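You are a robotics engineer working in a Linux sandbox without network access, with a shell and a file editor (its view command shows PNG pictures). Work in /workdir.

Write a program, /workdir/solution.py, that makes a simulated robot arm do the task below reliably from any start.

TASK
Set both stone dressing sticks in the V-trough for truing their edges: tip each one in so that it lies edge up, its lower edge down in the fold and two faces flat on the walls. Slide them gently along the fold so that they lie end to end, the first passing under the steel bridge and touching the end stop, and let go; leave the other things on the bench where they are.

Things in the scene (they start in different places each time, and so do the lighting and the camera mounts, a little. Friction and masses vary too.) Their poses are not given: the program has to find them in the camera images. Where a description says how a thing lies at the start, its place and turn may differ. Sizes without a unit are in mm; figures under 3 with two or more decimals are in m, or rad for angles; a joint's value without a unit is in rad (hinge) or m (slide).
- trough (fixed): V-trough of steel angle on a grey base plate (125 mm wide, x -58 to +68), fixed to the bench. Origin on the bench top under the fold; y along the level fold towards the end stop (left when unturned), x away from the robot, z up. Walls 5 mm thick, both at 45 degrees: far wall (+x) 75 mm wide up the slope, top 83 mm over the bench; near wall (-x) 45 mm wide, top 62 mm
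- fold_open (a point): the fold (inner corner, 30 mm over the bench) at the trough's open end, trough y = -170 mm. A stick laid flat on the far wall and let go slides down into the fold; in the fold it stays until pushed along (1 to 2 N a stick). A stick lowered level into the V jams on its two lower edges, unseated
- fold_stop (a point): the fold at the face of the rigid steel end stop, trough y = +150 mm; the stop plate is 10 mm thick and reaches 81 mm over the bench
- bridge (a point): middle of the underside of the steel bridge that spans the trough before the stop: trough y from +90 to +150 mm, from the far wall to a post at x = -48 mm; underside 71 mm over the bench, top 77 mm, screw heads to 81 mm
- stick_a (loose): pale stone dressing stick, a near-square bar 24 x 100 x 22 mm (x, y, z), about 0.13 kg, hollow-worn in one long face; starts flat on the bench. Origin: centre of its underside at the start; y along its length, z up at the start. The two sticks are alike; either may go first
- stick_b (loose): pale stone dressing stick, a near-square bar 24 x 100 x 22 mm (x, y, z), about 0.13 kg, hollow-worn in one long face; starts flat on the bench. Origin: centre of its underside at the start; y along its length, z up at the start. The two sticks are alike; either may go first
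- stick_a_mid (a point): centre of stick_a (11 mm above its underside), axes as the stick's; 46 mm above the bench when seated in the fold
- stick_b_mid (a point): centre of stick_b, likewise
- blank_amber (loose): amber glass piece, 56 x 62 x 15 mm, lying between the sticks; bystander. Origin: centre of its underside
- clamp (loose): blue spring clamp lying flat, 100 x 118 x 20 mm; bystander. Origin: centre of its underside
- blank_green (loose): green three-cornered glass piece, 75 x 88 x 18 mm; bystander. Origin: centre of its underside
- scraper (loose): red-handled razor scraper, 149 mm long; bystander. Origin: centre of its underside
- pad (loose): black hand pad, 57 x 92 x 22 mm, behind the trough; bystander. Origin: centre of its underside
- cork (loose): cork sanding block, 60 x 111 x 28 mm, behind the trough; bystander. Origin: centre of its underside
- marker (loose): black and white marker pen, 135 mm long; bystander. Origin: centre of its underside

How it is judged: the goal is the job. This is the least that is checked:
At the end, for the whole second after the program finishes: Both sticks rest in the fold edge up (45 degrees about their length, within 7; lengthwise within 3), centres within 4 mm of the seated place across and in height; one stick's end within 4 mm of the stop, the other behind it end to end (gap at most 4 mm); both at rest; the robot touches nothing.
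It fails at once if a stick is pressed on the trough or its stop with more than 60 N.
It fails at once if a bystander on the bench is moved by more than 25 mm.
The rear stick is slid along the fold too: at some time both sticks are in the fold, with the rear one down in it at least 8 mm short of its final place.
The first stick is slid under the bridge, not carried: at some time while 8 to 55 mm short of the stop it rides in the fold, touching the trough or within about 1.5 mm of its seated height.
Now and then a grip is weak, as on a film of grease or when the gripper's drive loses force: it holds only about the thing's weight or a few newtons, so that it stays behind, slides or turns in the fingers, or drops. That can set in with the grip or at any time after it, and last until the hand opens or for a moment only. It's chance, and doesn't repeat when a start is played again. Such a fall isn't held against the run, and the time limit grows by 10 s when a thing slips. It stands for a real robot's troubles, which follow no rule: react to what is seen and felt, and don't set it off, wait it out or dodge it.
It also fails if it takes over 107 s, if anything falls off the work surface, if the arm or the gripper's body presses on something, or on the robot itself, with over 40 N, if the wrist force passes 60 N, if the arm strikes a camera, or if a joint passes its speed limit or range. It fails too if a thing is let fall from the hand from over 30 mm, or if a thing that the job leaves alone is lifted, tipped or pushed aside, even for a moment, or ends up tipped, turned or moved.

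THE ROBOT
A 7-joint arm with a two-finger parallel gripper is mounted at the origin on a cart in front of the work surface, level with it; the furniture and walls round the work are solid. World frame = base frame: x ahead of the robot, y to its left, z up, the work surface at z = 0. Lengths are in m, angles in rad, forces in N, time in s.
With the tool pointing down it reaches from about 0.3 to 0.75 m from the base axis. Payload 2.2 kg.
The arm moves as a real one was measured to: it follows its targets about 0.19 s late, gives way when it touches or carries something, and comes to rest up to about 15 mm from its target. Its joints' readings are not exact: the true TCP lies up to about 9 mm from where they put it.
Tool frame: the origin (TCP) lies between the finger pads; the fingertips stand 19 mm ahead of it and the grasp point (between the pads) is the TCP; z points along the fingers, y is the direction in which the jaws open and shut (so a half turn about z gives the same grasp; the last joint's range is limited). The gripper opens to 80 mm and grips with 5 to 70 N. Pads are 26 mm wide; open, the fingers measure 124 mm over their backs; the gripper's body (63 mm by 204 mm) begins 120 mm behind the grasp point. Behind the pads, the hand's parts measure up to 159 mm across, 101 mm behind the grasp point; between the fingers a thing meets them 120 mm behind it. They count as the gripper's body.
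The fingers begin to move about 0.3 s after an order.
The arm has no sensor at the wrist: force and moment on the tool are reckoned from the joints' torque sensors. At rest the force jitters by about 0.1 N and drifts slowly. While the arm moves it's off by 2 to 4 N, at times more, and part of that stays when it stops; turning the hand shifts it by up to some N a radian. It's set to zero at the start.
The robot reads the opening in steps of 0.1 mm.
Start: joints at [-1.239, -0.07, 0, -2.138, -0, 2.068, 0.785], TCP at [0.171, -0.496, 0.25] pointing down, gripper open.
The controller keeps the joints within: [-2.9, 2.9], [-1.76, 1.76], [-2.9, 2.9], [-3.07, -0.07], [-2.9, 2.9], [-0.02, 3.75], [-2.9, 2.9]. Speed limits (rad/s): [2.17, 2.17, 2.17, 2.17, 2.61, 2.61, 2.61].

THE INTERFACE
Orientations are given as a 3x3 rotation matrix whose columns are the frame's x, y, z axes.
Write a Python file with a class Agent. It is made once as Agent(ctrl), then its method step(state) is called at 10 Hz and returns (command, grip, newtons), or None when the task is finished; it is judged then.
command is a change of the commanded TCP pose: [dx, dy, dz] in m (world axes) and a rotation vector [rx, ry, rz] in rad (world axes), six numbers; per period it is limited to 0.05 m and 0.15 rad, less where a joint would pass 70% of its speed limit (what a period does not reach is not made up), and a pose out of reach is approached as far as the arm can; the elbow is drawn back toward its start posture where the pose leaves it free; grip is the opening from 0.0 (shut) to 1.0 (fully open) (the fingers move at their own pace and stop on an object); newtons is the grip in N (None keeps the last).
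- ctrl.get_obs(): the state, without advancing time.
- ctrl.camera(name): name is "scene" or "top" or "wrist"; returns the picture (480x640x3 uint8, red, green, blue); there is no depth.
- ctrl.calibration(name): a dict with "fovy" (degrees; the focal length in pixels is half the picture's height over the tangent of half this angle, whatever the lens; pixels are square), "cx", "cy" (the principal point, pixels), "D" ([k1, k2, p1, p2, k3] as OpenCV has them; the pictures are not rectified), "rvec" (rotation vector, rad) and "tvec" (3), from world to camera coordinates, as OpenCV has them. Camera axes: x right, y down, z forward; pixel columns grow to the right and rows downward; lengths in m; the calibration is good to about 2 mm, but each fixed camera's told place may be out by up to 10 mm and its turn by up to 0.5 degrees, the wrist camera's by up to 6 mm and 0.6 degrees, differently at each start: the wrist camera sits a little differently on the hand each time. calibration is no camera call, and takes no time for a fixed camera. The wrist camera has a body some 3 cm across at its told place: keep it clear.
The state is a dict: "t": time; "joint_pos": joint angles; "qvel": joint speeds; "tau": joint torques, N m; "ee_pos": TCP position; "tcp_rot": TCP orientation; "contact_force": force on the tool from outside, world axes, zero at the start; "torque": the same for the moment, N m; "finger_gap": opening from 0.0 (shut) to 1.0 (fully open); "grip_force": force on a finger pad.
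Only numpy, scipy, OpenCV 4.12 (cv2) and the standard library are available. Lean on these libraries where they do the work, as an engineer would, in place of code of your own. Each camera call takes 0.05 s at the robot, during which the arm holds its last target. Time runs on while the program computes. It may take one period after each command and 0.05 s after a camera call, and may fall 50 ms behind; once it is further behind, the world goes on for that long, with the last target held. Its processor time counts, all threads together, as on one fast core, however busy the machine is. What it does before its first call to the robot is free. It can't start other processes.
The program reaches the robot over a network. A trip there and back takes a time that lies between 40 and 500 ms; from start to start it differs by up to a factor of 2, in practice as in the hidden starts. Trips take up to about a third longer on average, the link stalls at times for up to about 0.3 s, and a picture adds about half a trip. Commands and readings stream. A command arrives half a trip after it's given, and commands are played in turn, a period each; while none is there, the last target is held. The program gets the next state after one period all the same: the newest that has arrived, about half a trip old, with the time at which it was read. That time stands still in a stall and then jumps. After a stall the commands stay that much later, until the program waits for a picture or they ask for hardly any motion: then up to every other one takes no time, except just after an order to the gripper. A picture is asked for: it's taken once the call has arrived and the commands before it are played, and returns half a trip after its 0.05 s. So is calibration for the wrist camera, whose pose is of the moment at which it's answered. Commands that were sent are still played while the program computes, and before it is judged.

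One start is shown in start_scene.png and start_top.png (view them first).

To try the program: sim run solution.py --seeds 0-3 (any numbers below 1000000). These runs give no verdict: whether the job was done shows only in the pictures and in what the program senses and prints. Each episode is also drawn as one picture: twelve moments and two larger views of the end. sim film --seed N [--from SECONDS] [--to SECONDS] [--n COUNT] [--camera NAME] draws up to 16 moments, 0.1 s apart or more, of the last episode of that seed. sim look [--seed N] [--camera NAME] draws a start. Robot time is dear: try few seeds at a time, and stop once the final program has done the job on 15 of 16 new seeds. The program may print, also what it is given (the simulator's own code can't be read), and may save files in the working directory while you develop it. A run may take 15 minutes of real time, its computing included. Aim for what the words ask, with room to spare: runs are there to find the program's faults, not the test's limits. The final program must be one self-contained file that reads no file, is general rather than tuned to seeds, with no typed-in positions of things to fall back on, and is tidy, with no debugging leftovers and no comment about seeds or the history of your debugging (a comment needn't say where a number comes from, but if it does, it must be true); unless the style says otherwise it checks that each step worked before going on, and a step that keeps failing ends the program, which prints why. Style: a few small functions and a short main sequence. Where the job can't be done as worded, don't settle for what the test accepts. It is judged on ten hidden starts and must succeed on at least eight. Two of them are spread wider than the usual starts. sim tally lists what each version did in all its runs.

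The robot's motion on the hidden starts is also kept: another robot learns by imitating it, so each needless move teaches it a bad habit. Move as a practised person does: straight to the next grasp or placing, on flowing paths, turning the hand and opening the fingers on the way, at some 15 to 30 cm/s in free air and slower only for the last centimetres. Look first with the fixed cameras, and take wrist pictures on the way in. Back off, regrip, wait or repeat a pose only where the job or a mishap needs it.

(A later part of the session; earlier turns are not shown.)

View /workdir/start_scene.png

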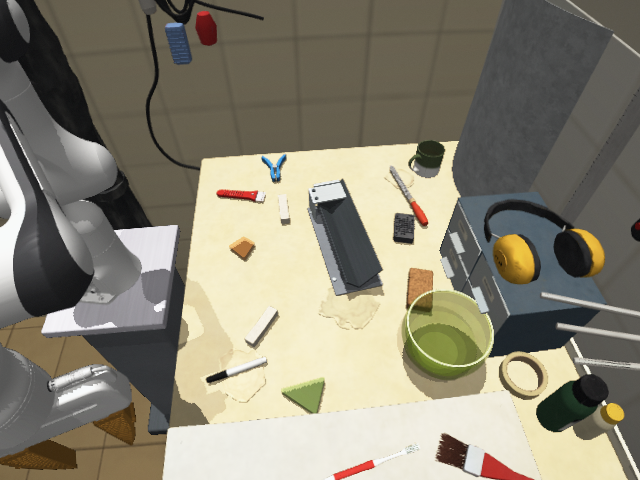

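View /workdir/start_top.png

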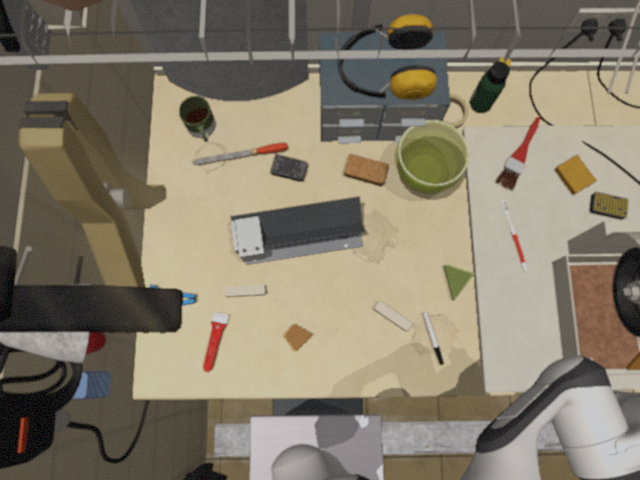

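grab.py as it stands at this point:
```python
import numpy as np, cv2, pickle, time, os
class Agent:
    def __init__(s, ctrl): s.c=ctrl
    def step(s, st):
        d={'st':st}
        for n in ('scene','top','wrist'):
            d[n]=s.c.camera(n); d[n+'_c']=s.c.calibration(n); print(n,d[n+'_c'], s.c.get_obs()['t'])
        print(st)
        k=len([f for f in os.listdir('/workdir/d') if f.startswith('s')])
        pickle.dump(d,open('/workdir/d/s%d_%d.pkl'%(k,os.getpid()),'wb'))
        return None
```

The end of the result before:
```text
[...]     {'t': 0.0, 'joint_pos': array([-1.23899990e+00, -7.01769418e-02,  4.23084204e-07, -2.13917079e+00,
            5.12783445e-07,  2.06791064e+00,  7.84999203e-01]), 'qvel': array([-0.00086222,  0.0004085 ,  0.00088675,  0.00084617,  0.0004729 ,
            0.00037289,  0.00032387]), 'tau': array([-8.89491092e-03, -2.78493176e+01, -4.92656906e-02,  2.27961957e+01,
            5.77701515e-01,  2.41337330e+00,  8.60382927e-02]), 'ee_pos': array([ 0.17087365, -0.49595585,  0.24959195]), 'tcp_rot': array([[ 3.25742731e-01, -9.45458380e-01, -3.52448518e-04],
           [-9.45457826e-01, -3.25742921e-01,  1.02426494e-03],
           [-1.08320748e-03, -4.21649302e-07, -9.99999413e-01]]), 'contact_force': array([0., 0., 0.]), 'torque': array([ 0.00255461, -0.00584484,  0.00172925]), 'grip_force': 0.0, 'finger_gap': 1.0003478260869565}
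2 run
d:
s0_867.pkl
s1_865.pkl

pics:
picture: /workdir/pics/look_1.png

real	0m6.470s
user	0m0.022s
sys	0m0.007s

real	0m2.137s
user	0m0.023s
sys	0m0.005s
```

```bash
cd /workdir; sim run grab.py --seeds 2-11 | grep seed; ls d pics; cat > show.py <<'E'
import pickle,glob,cv2,numpy as np
from scipy.spatial.transform import Rotation as Ro
fs=sorted(glob.glob('d/s*.pkl'),key=lambda f:int(f[3:].split('_')[0]))
D=[pickle.load(open(f,'rb')) for f in fs]
for n in ('top','scene'):
    ims=[d[n][...,::-1] for d in D]
    cv2.imwrite(f'm_{n}.png',np.vstack([np.hstack(ims[i:i+3]) for i in range(0,12,3)]))
cv2.imwrite('w.png',D[0]['wrist'][...,::-1])
for d in D[:4]:
  for n in ('top','scene','wrist'):
    c=d[n+'_c'];R=cv2.Rodrigues(c['rvec'])[0];C=-R.T@c['tvec']
    if n=='wrist':
        T=d['st']['tcp_rot'];print(T.T@(C-d['st']['ee_pos']),T.T@R.T)
    else: print(n,C)
E
python3 show.py
```

View /workdir/m_top.png

View /workdir/m_scene.png

View /workdir/w.png

```text
seed 2: ran (2.87 s)
seed 3: ran (3.01 s)
seed 4: ran (3.91 s)
seed 5: ran (3.08 s)
seed 6: ran (3.7 s)
seed 7: ran (3.34 s)
seed 8: ran (3.66 s)
seed 9: ran (3.52 s)
seed 10: ran (3.38 s)
seed 11: ran (3.11 s)
d:
s0_867.pkl
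s10_980.pkl
s11_983.pkl
s1_865.pkl
s2_914.pkl
s3_918.pkl
s4_916.pkl
s5_917.pkl
s6_947.pkl
s7_950.pkl
s8_953.pkl
s9_961.pkl

pics:
look_1.png
top [2.79554284e-01 2.97338776e-04 1.35029999e+00]
scene [ 0.50529593 -0.62992543  0.85153718]
[ 0.07252996 -0.01653177 -0.16583264] [[-7.09034465e-04 -9.69745634e-01 -2.44116574e-01]
 [ 9.99999138e-01 -4.17796290e-04 -1.24480579e-03]
 [ 1.10515398e-03 -2.44117246e-01  9.69745095e-01]]
top [0.28472516 0.009478   1.35795972]
scene [ 0.48739437 -0.64947866  0.85269888]
[ 0.07252993 -0.01652885 -0.16582811] [[-7.06333712e-04 -9.69745880e-01 -2.44115606e-01]
 [ 9.99999139e-01 -4.15038771e-04 -1.24470111e-03]
 [ 1.10572633e-03 -2.44116275e-01  9.69745339e-01]]
top [ 0.26933278 -0.00914015  1.38363796]
scene [ 0.48144762 -0.64655571  0.85732518]
[ 0.07252424 -0.01653422 -0.16583486] [[-7.12336071e-04 -9.69744891e-01 -2.44119517e-01]
 [ 9.99999134e-01 -4.20571706e-04 -1.24729146e-03]
 [ 1.10688476e-03 -2.44120194e-01  9.69744351e-01]]
top [ 0.28411765 -0.00931725  1.37771103]
scene [ 0.49230214 -0.63397621  0.86187875]
[ 0.07252844 -0.01653104 -0.16583054] [[-7.06283555e-04 -9.69745395e-01 -2.44117535e-01]
 [ 9.99999142e-01 -4.15686004e-04 -1.24191555e-03]
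 [ 1.10286564e-03 -2.44118203e-01  9.69744856e-01]]
```

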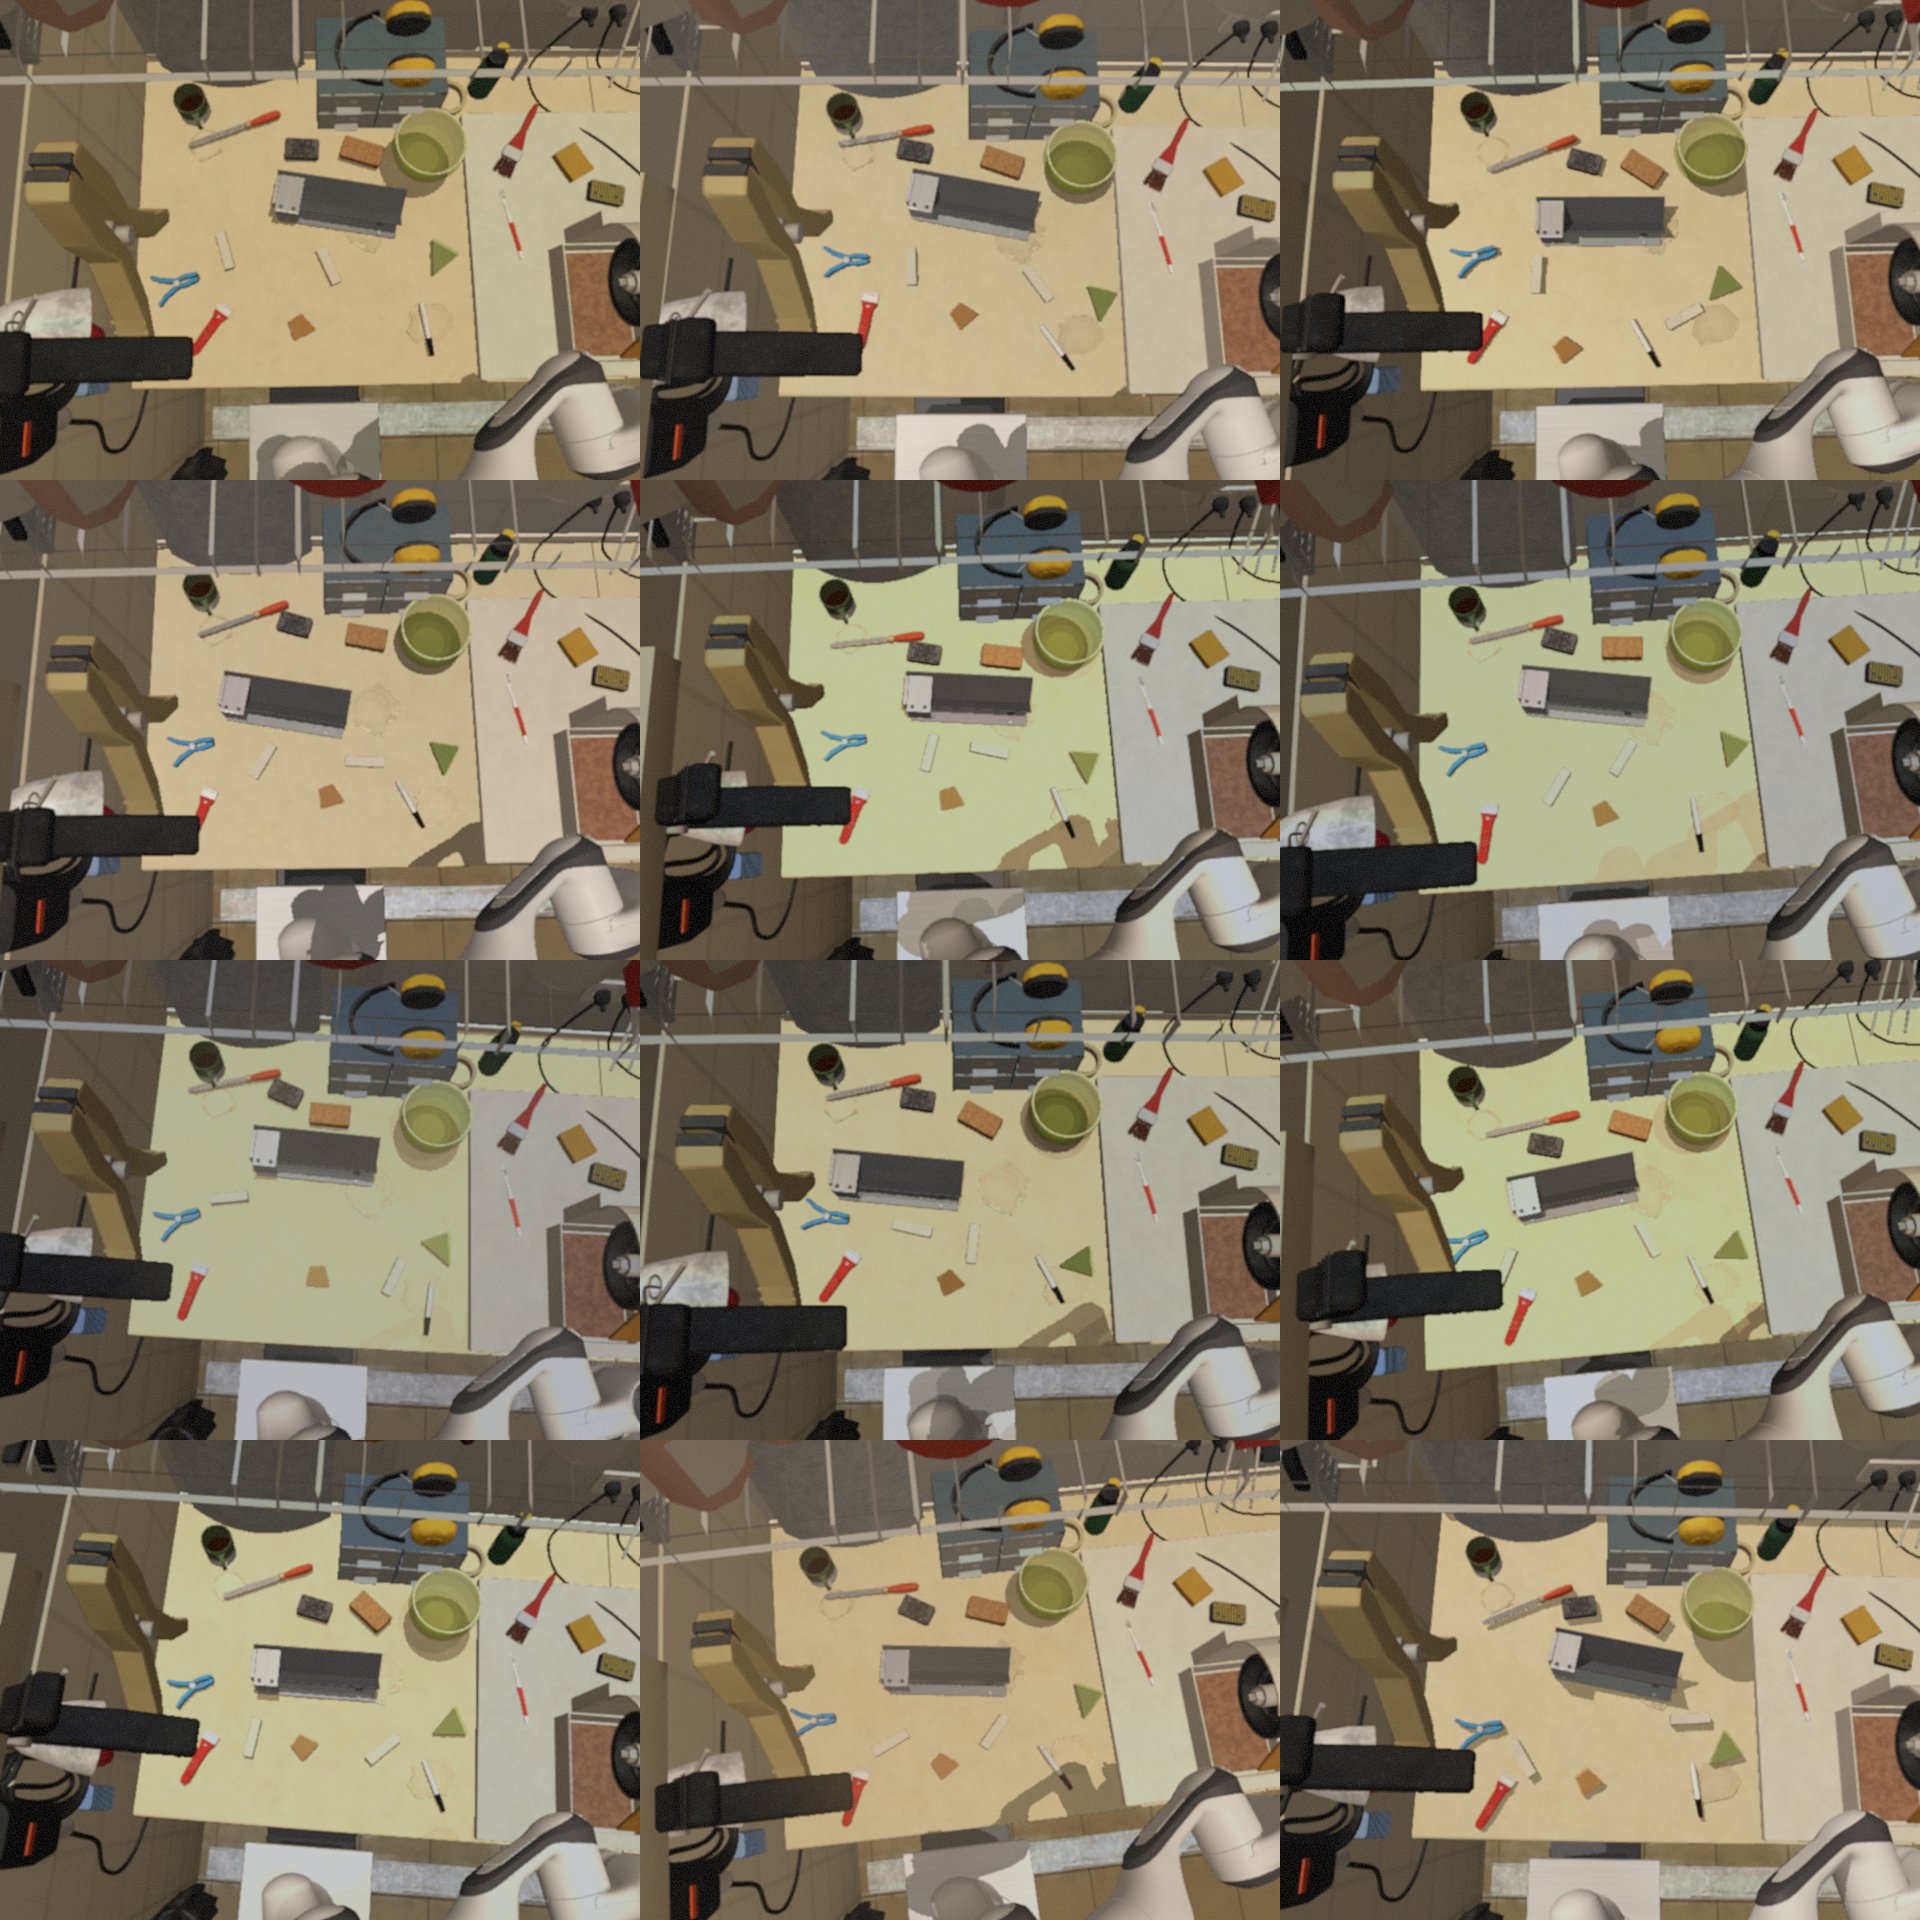

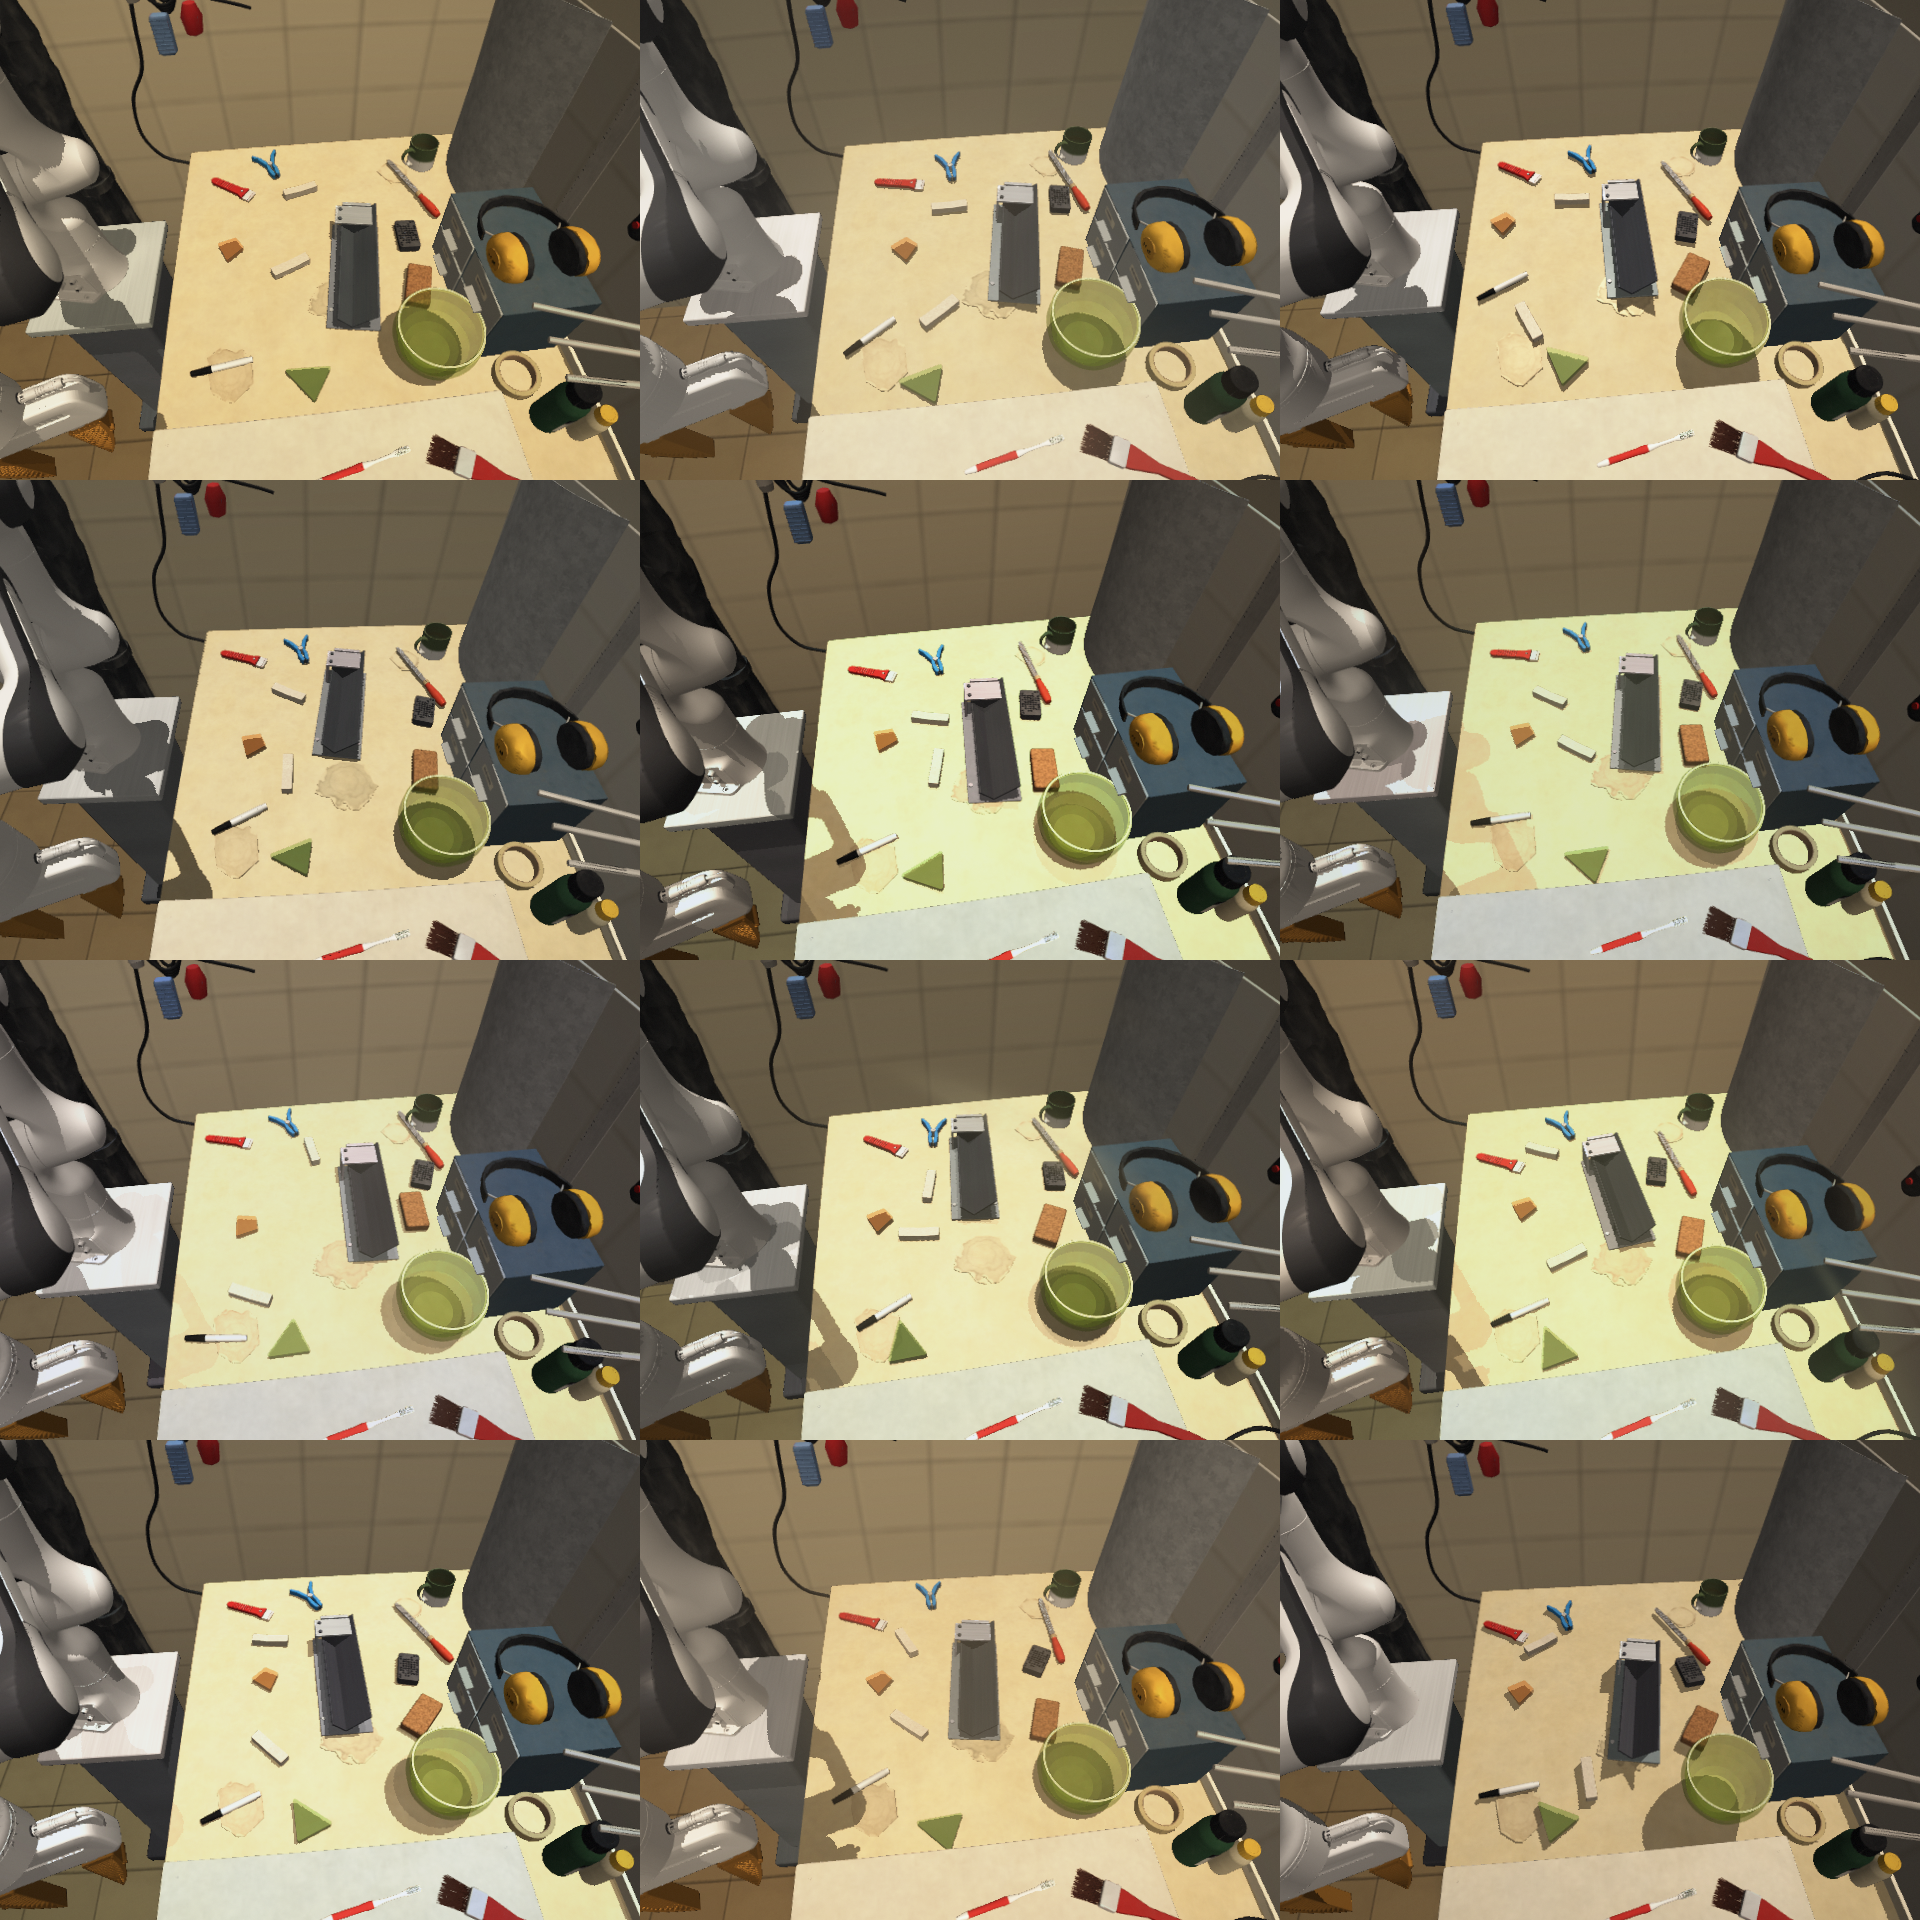

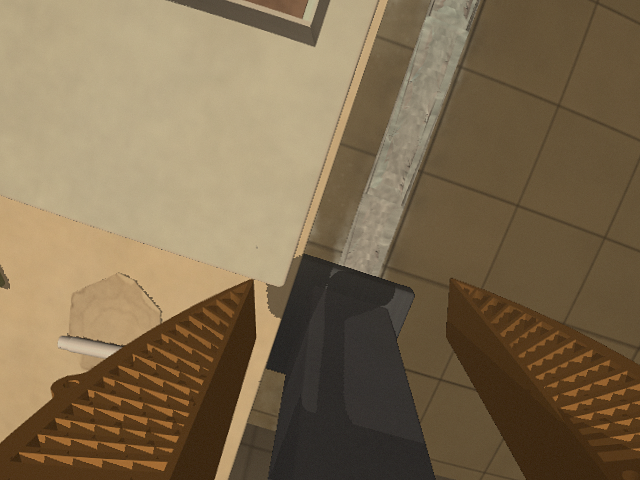

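```bash
cd /workdir; cat > common.py <<'E'
import pickle,glob,cv2,numpy as np
from scipy.spatial.transform import Rotation as Ro
def load():
    fs=sorted(glob.glob('/workdir/d/s*.pkl'),key=lambda f:int(f.split('/')[-1][1:].split('_')[0]))
    return [pickle.load(open(f,'rb')) for f in fs]
def K(c):
    f=240/np.tan(np.radians(c['fovy'])/2);return np.array([[f,0,c['cx']],[0,f,c['cy']],[0,0,1]])
def proj(c,P): return cv2.projectPoints(np.asarray(P,float).reshape(-1,3),c['rvec'],c['tvec'],K(c),c['D'])[0].reshape(-1,2)
def ortho(im,c,z,x0=.2,x1=.85,y0=-.45,y1=.45,r=.001):
    xs=np.arange(x1,x0,-r);ys=np.arange(y1,y0,-r);X,Y=np.meshgrid(xs,ys,indexing='ij')
    uv=proj(c,np.stack([X,Y,X*0+z],-1)).reshape(*X.shape,2).astype('f4')
    return cv2.remap(im,uv[...,0],uv[...,1],cv2.INTER_CUBIC)
E
python3 -c "
from common import *
D=load()
cv2.imwrite('a.png',np.vstack([np.hstack([ortho(d[n],d[n+'_c'],.022) for n in('top','scene')]) for d in (D[0],D[8],D[11])])[...,::-1])
cv2.imwrite('b.png',np.hstack([cv2.resize(D[4]['scene'][170:350,250:420],None,fx=5,fy=5,interpolation=cv2.INTER_CUBIC),cv2.resize(D[4]['top'][150:330,240:410],None,fx=5,fy=5,interpolation=cv2.INTER_CUBIC)])[...,::-1])
"
```

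View /workdir/a.png

View /workdir/b.png

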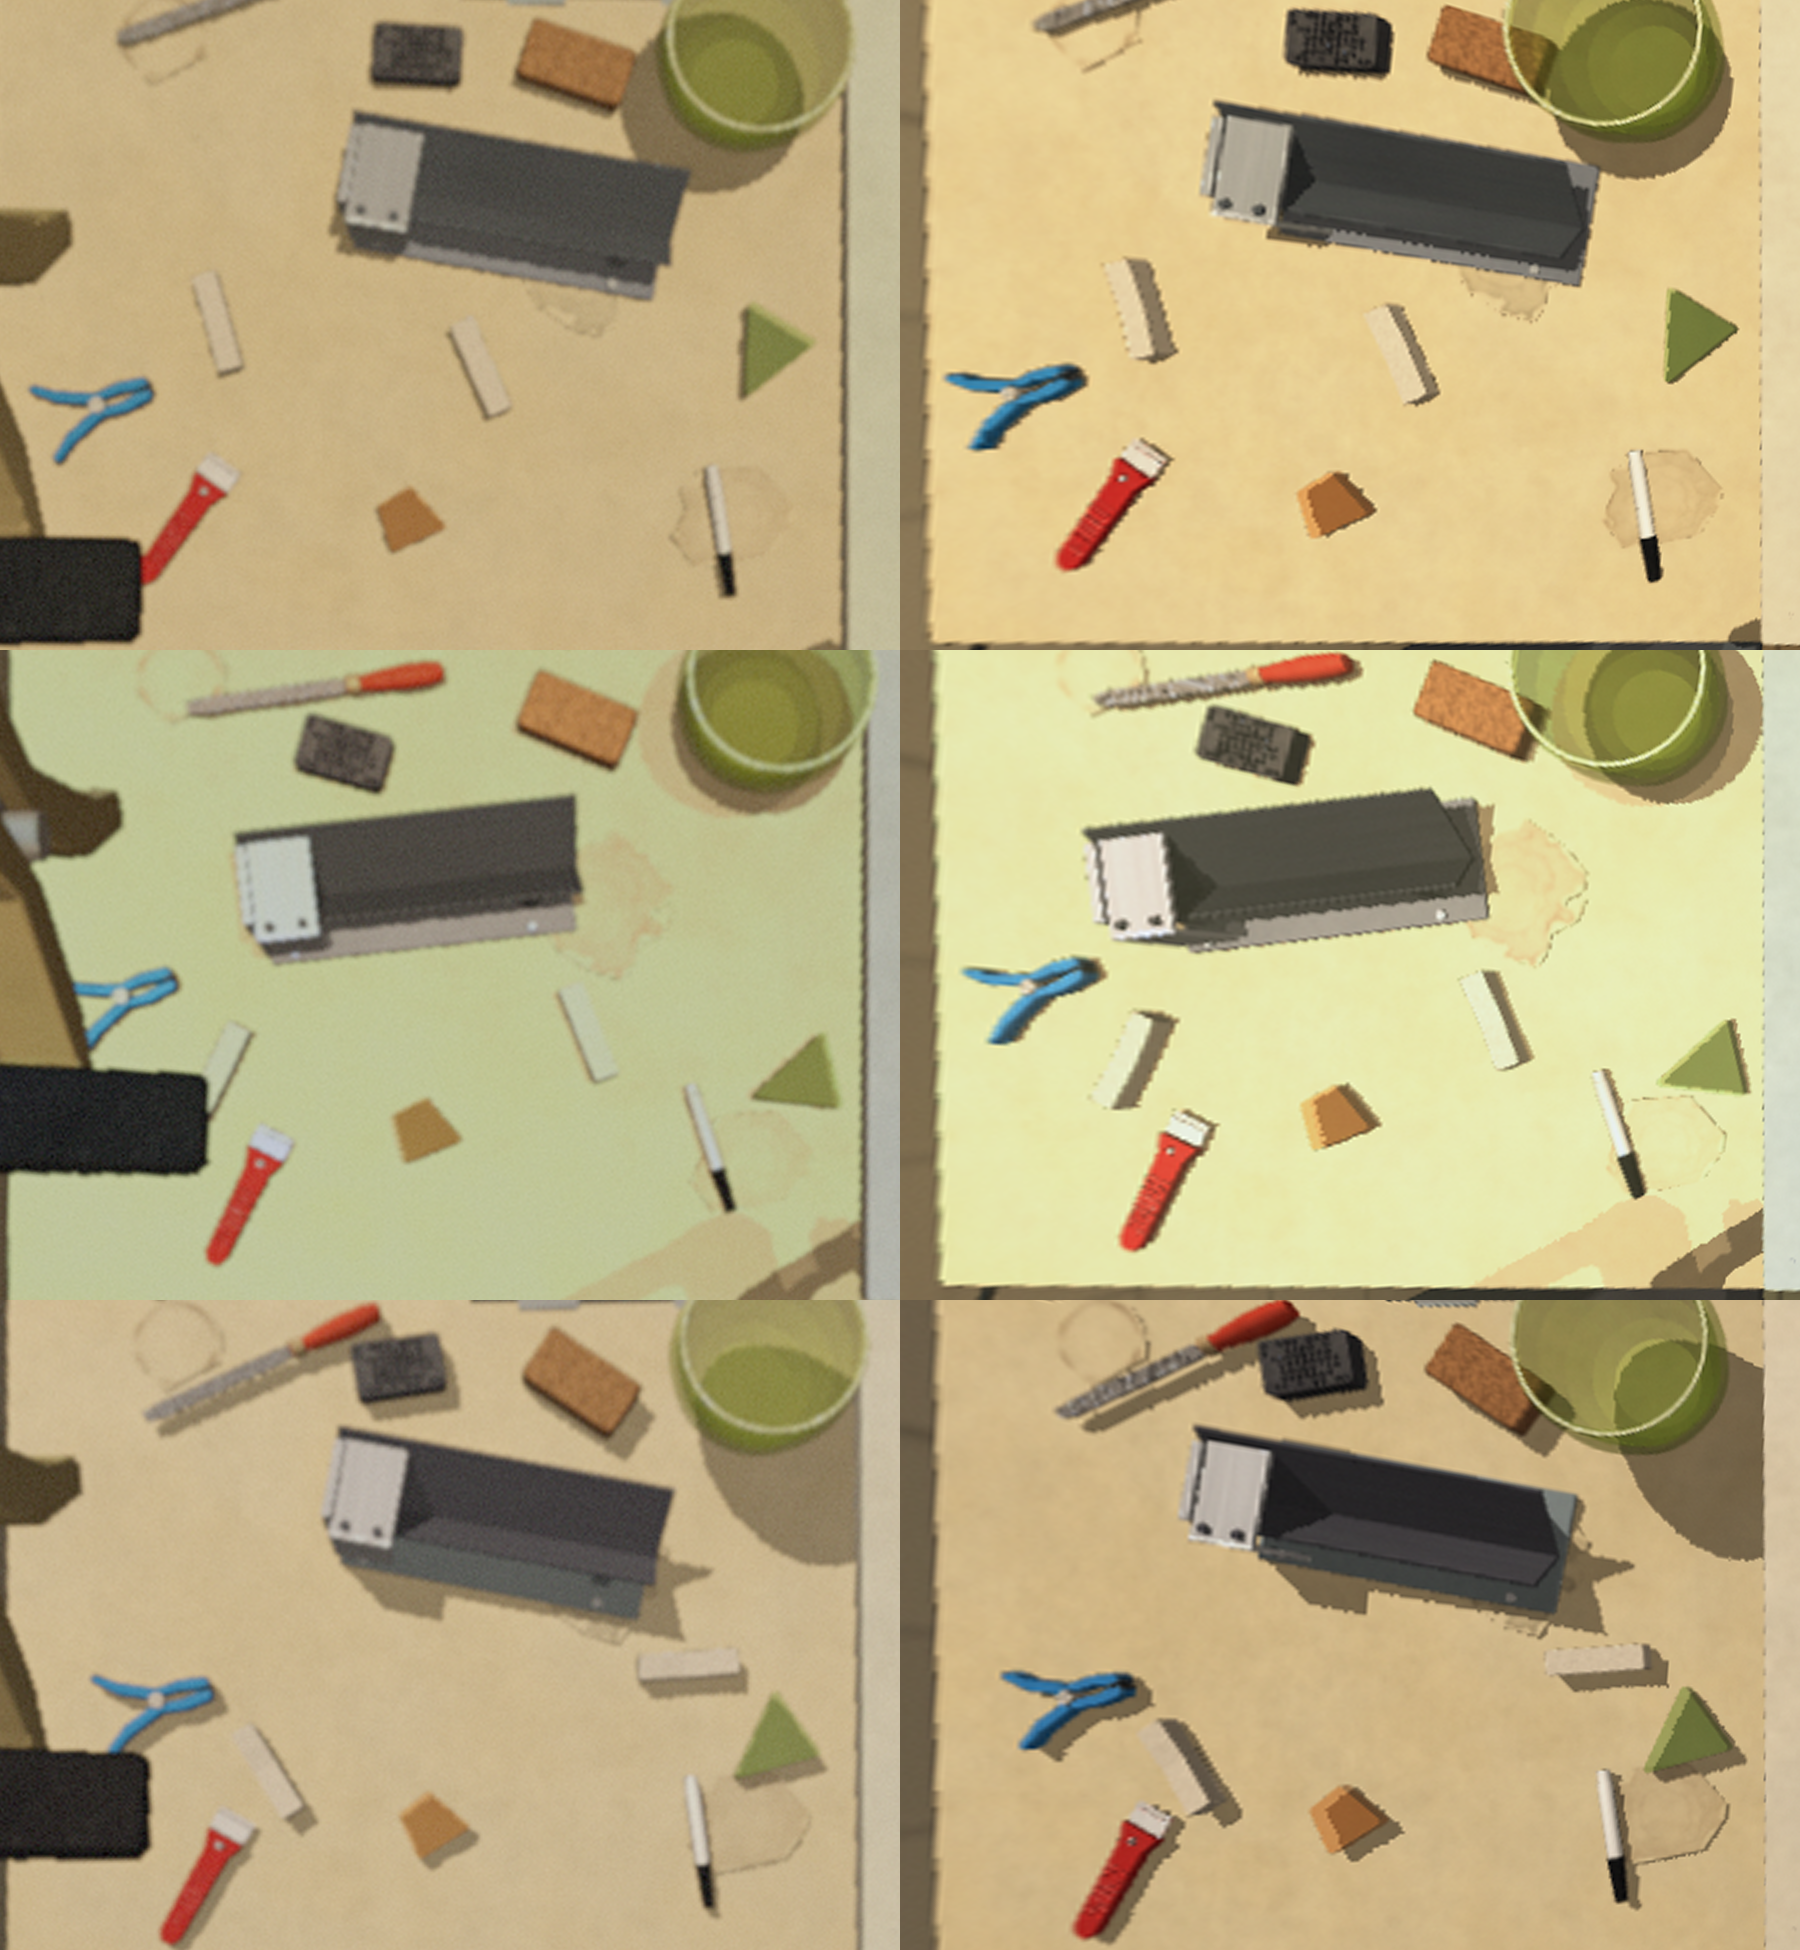

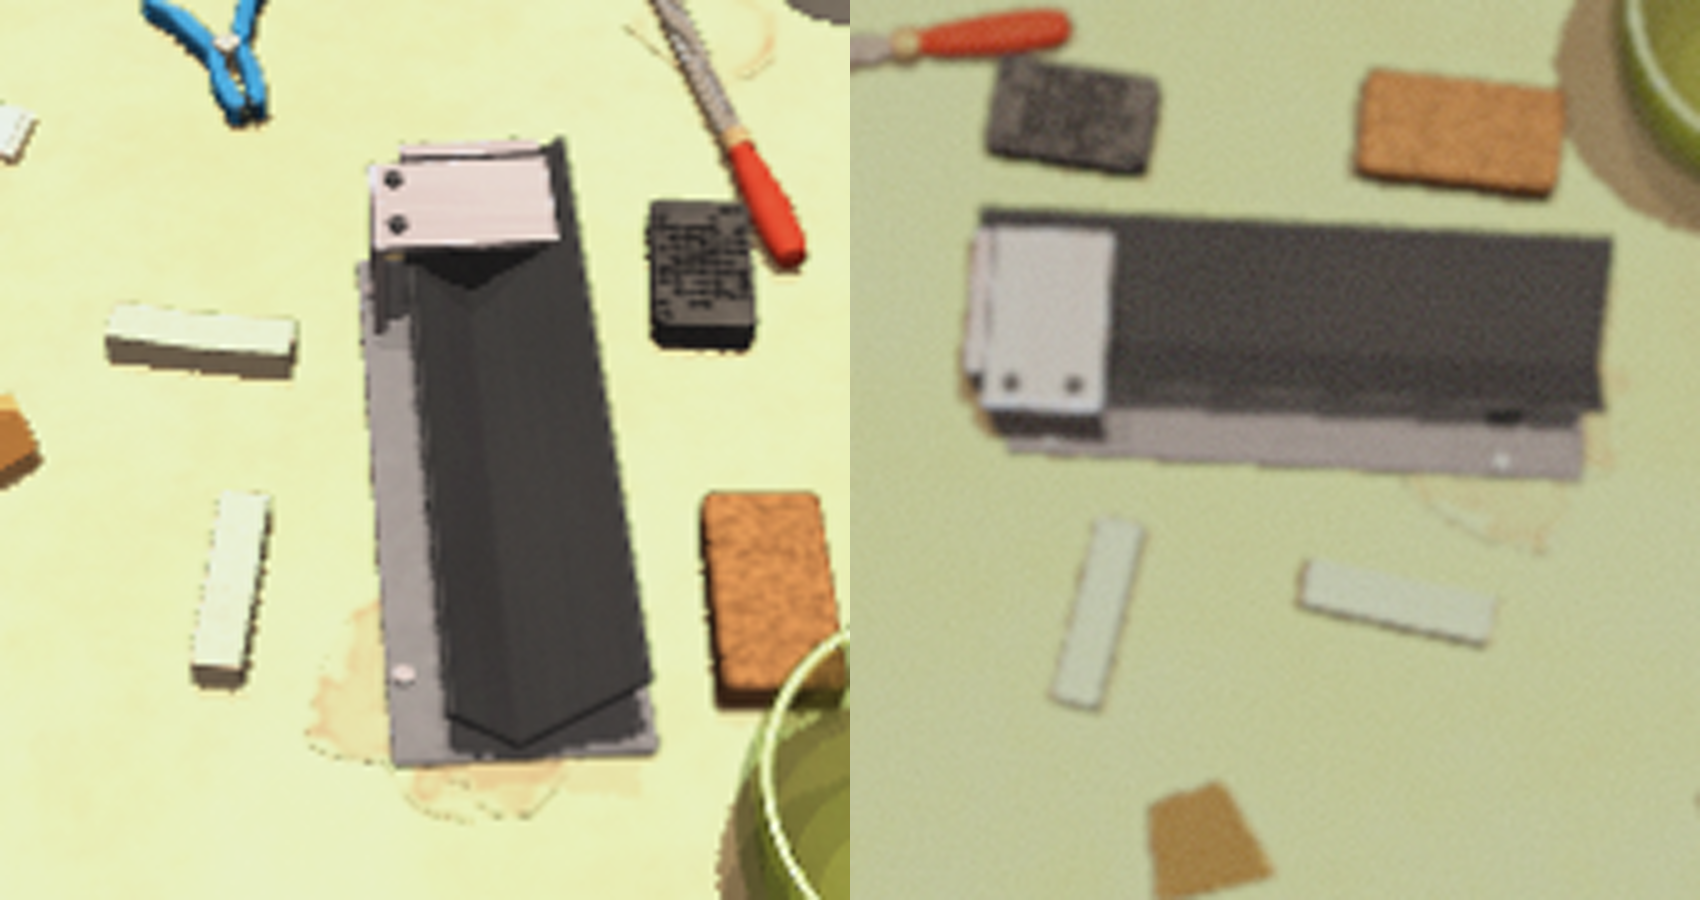

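```bash
cd /workdir; python3 -c "
from common import *
D=load()
def f(d,n):
    o=ortho(d[n],d[n+'_c'],.022,x1=.7,r=.002).astype('f4')+4
    L=np.log(o); b=L[...,2]-.5*(L[...,0]+L[...,1]); b-=np.median(b); 
    g=L.mean(2); g-=np.median(g)
    return np.clip(128+b*600,0,255)
cv2.imwrite('a.png',np.vstack([np.hstack([f(d,n) for d in D[i:i+2] for n in('top','scene')]) for i in range(0,12,2)]))
cv2.imwrite('b.png',np.vstack([np.hstack([d['wrist'][240:,100:560] for d in D[i:i+4]]) for i in range(0,12,4)])[...,::-1])
"
```

View /workdir/a.png

View /workdir/b.png

```text
[ WARN:0@0.943] global loadsave.cpp:1063 imwrite_ Unsupported depth image for selected encoder is fallbacked to CV_8U.
```

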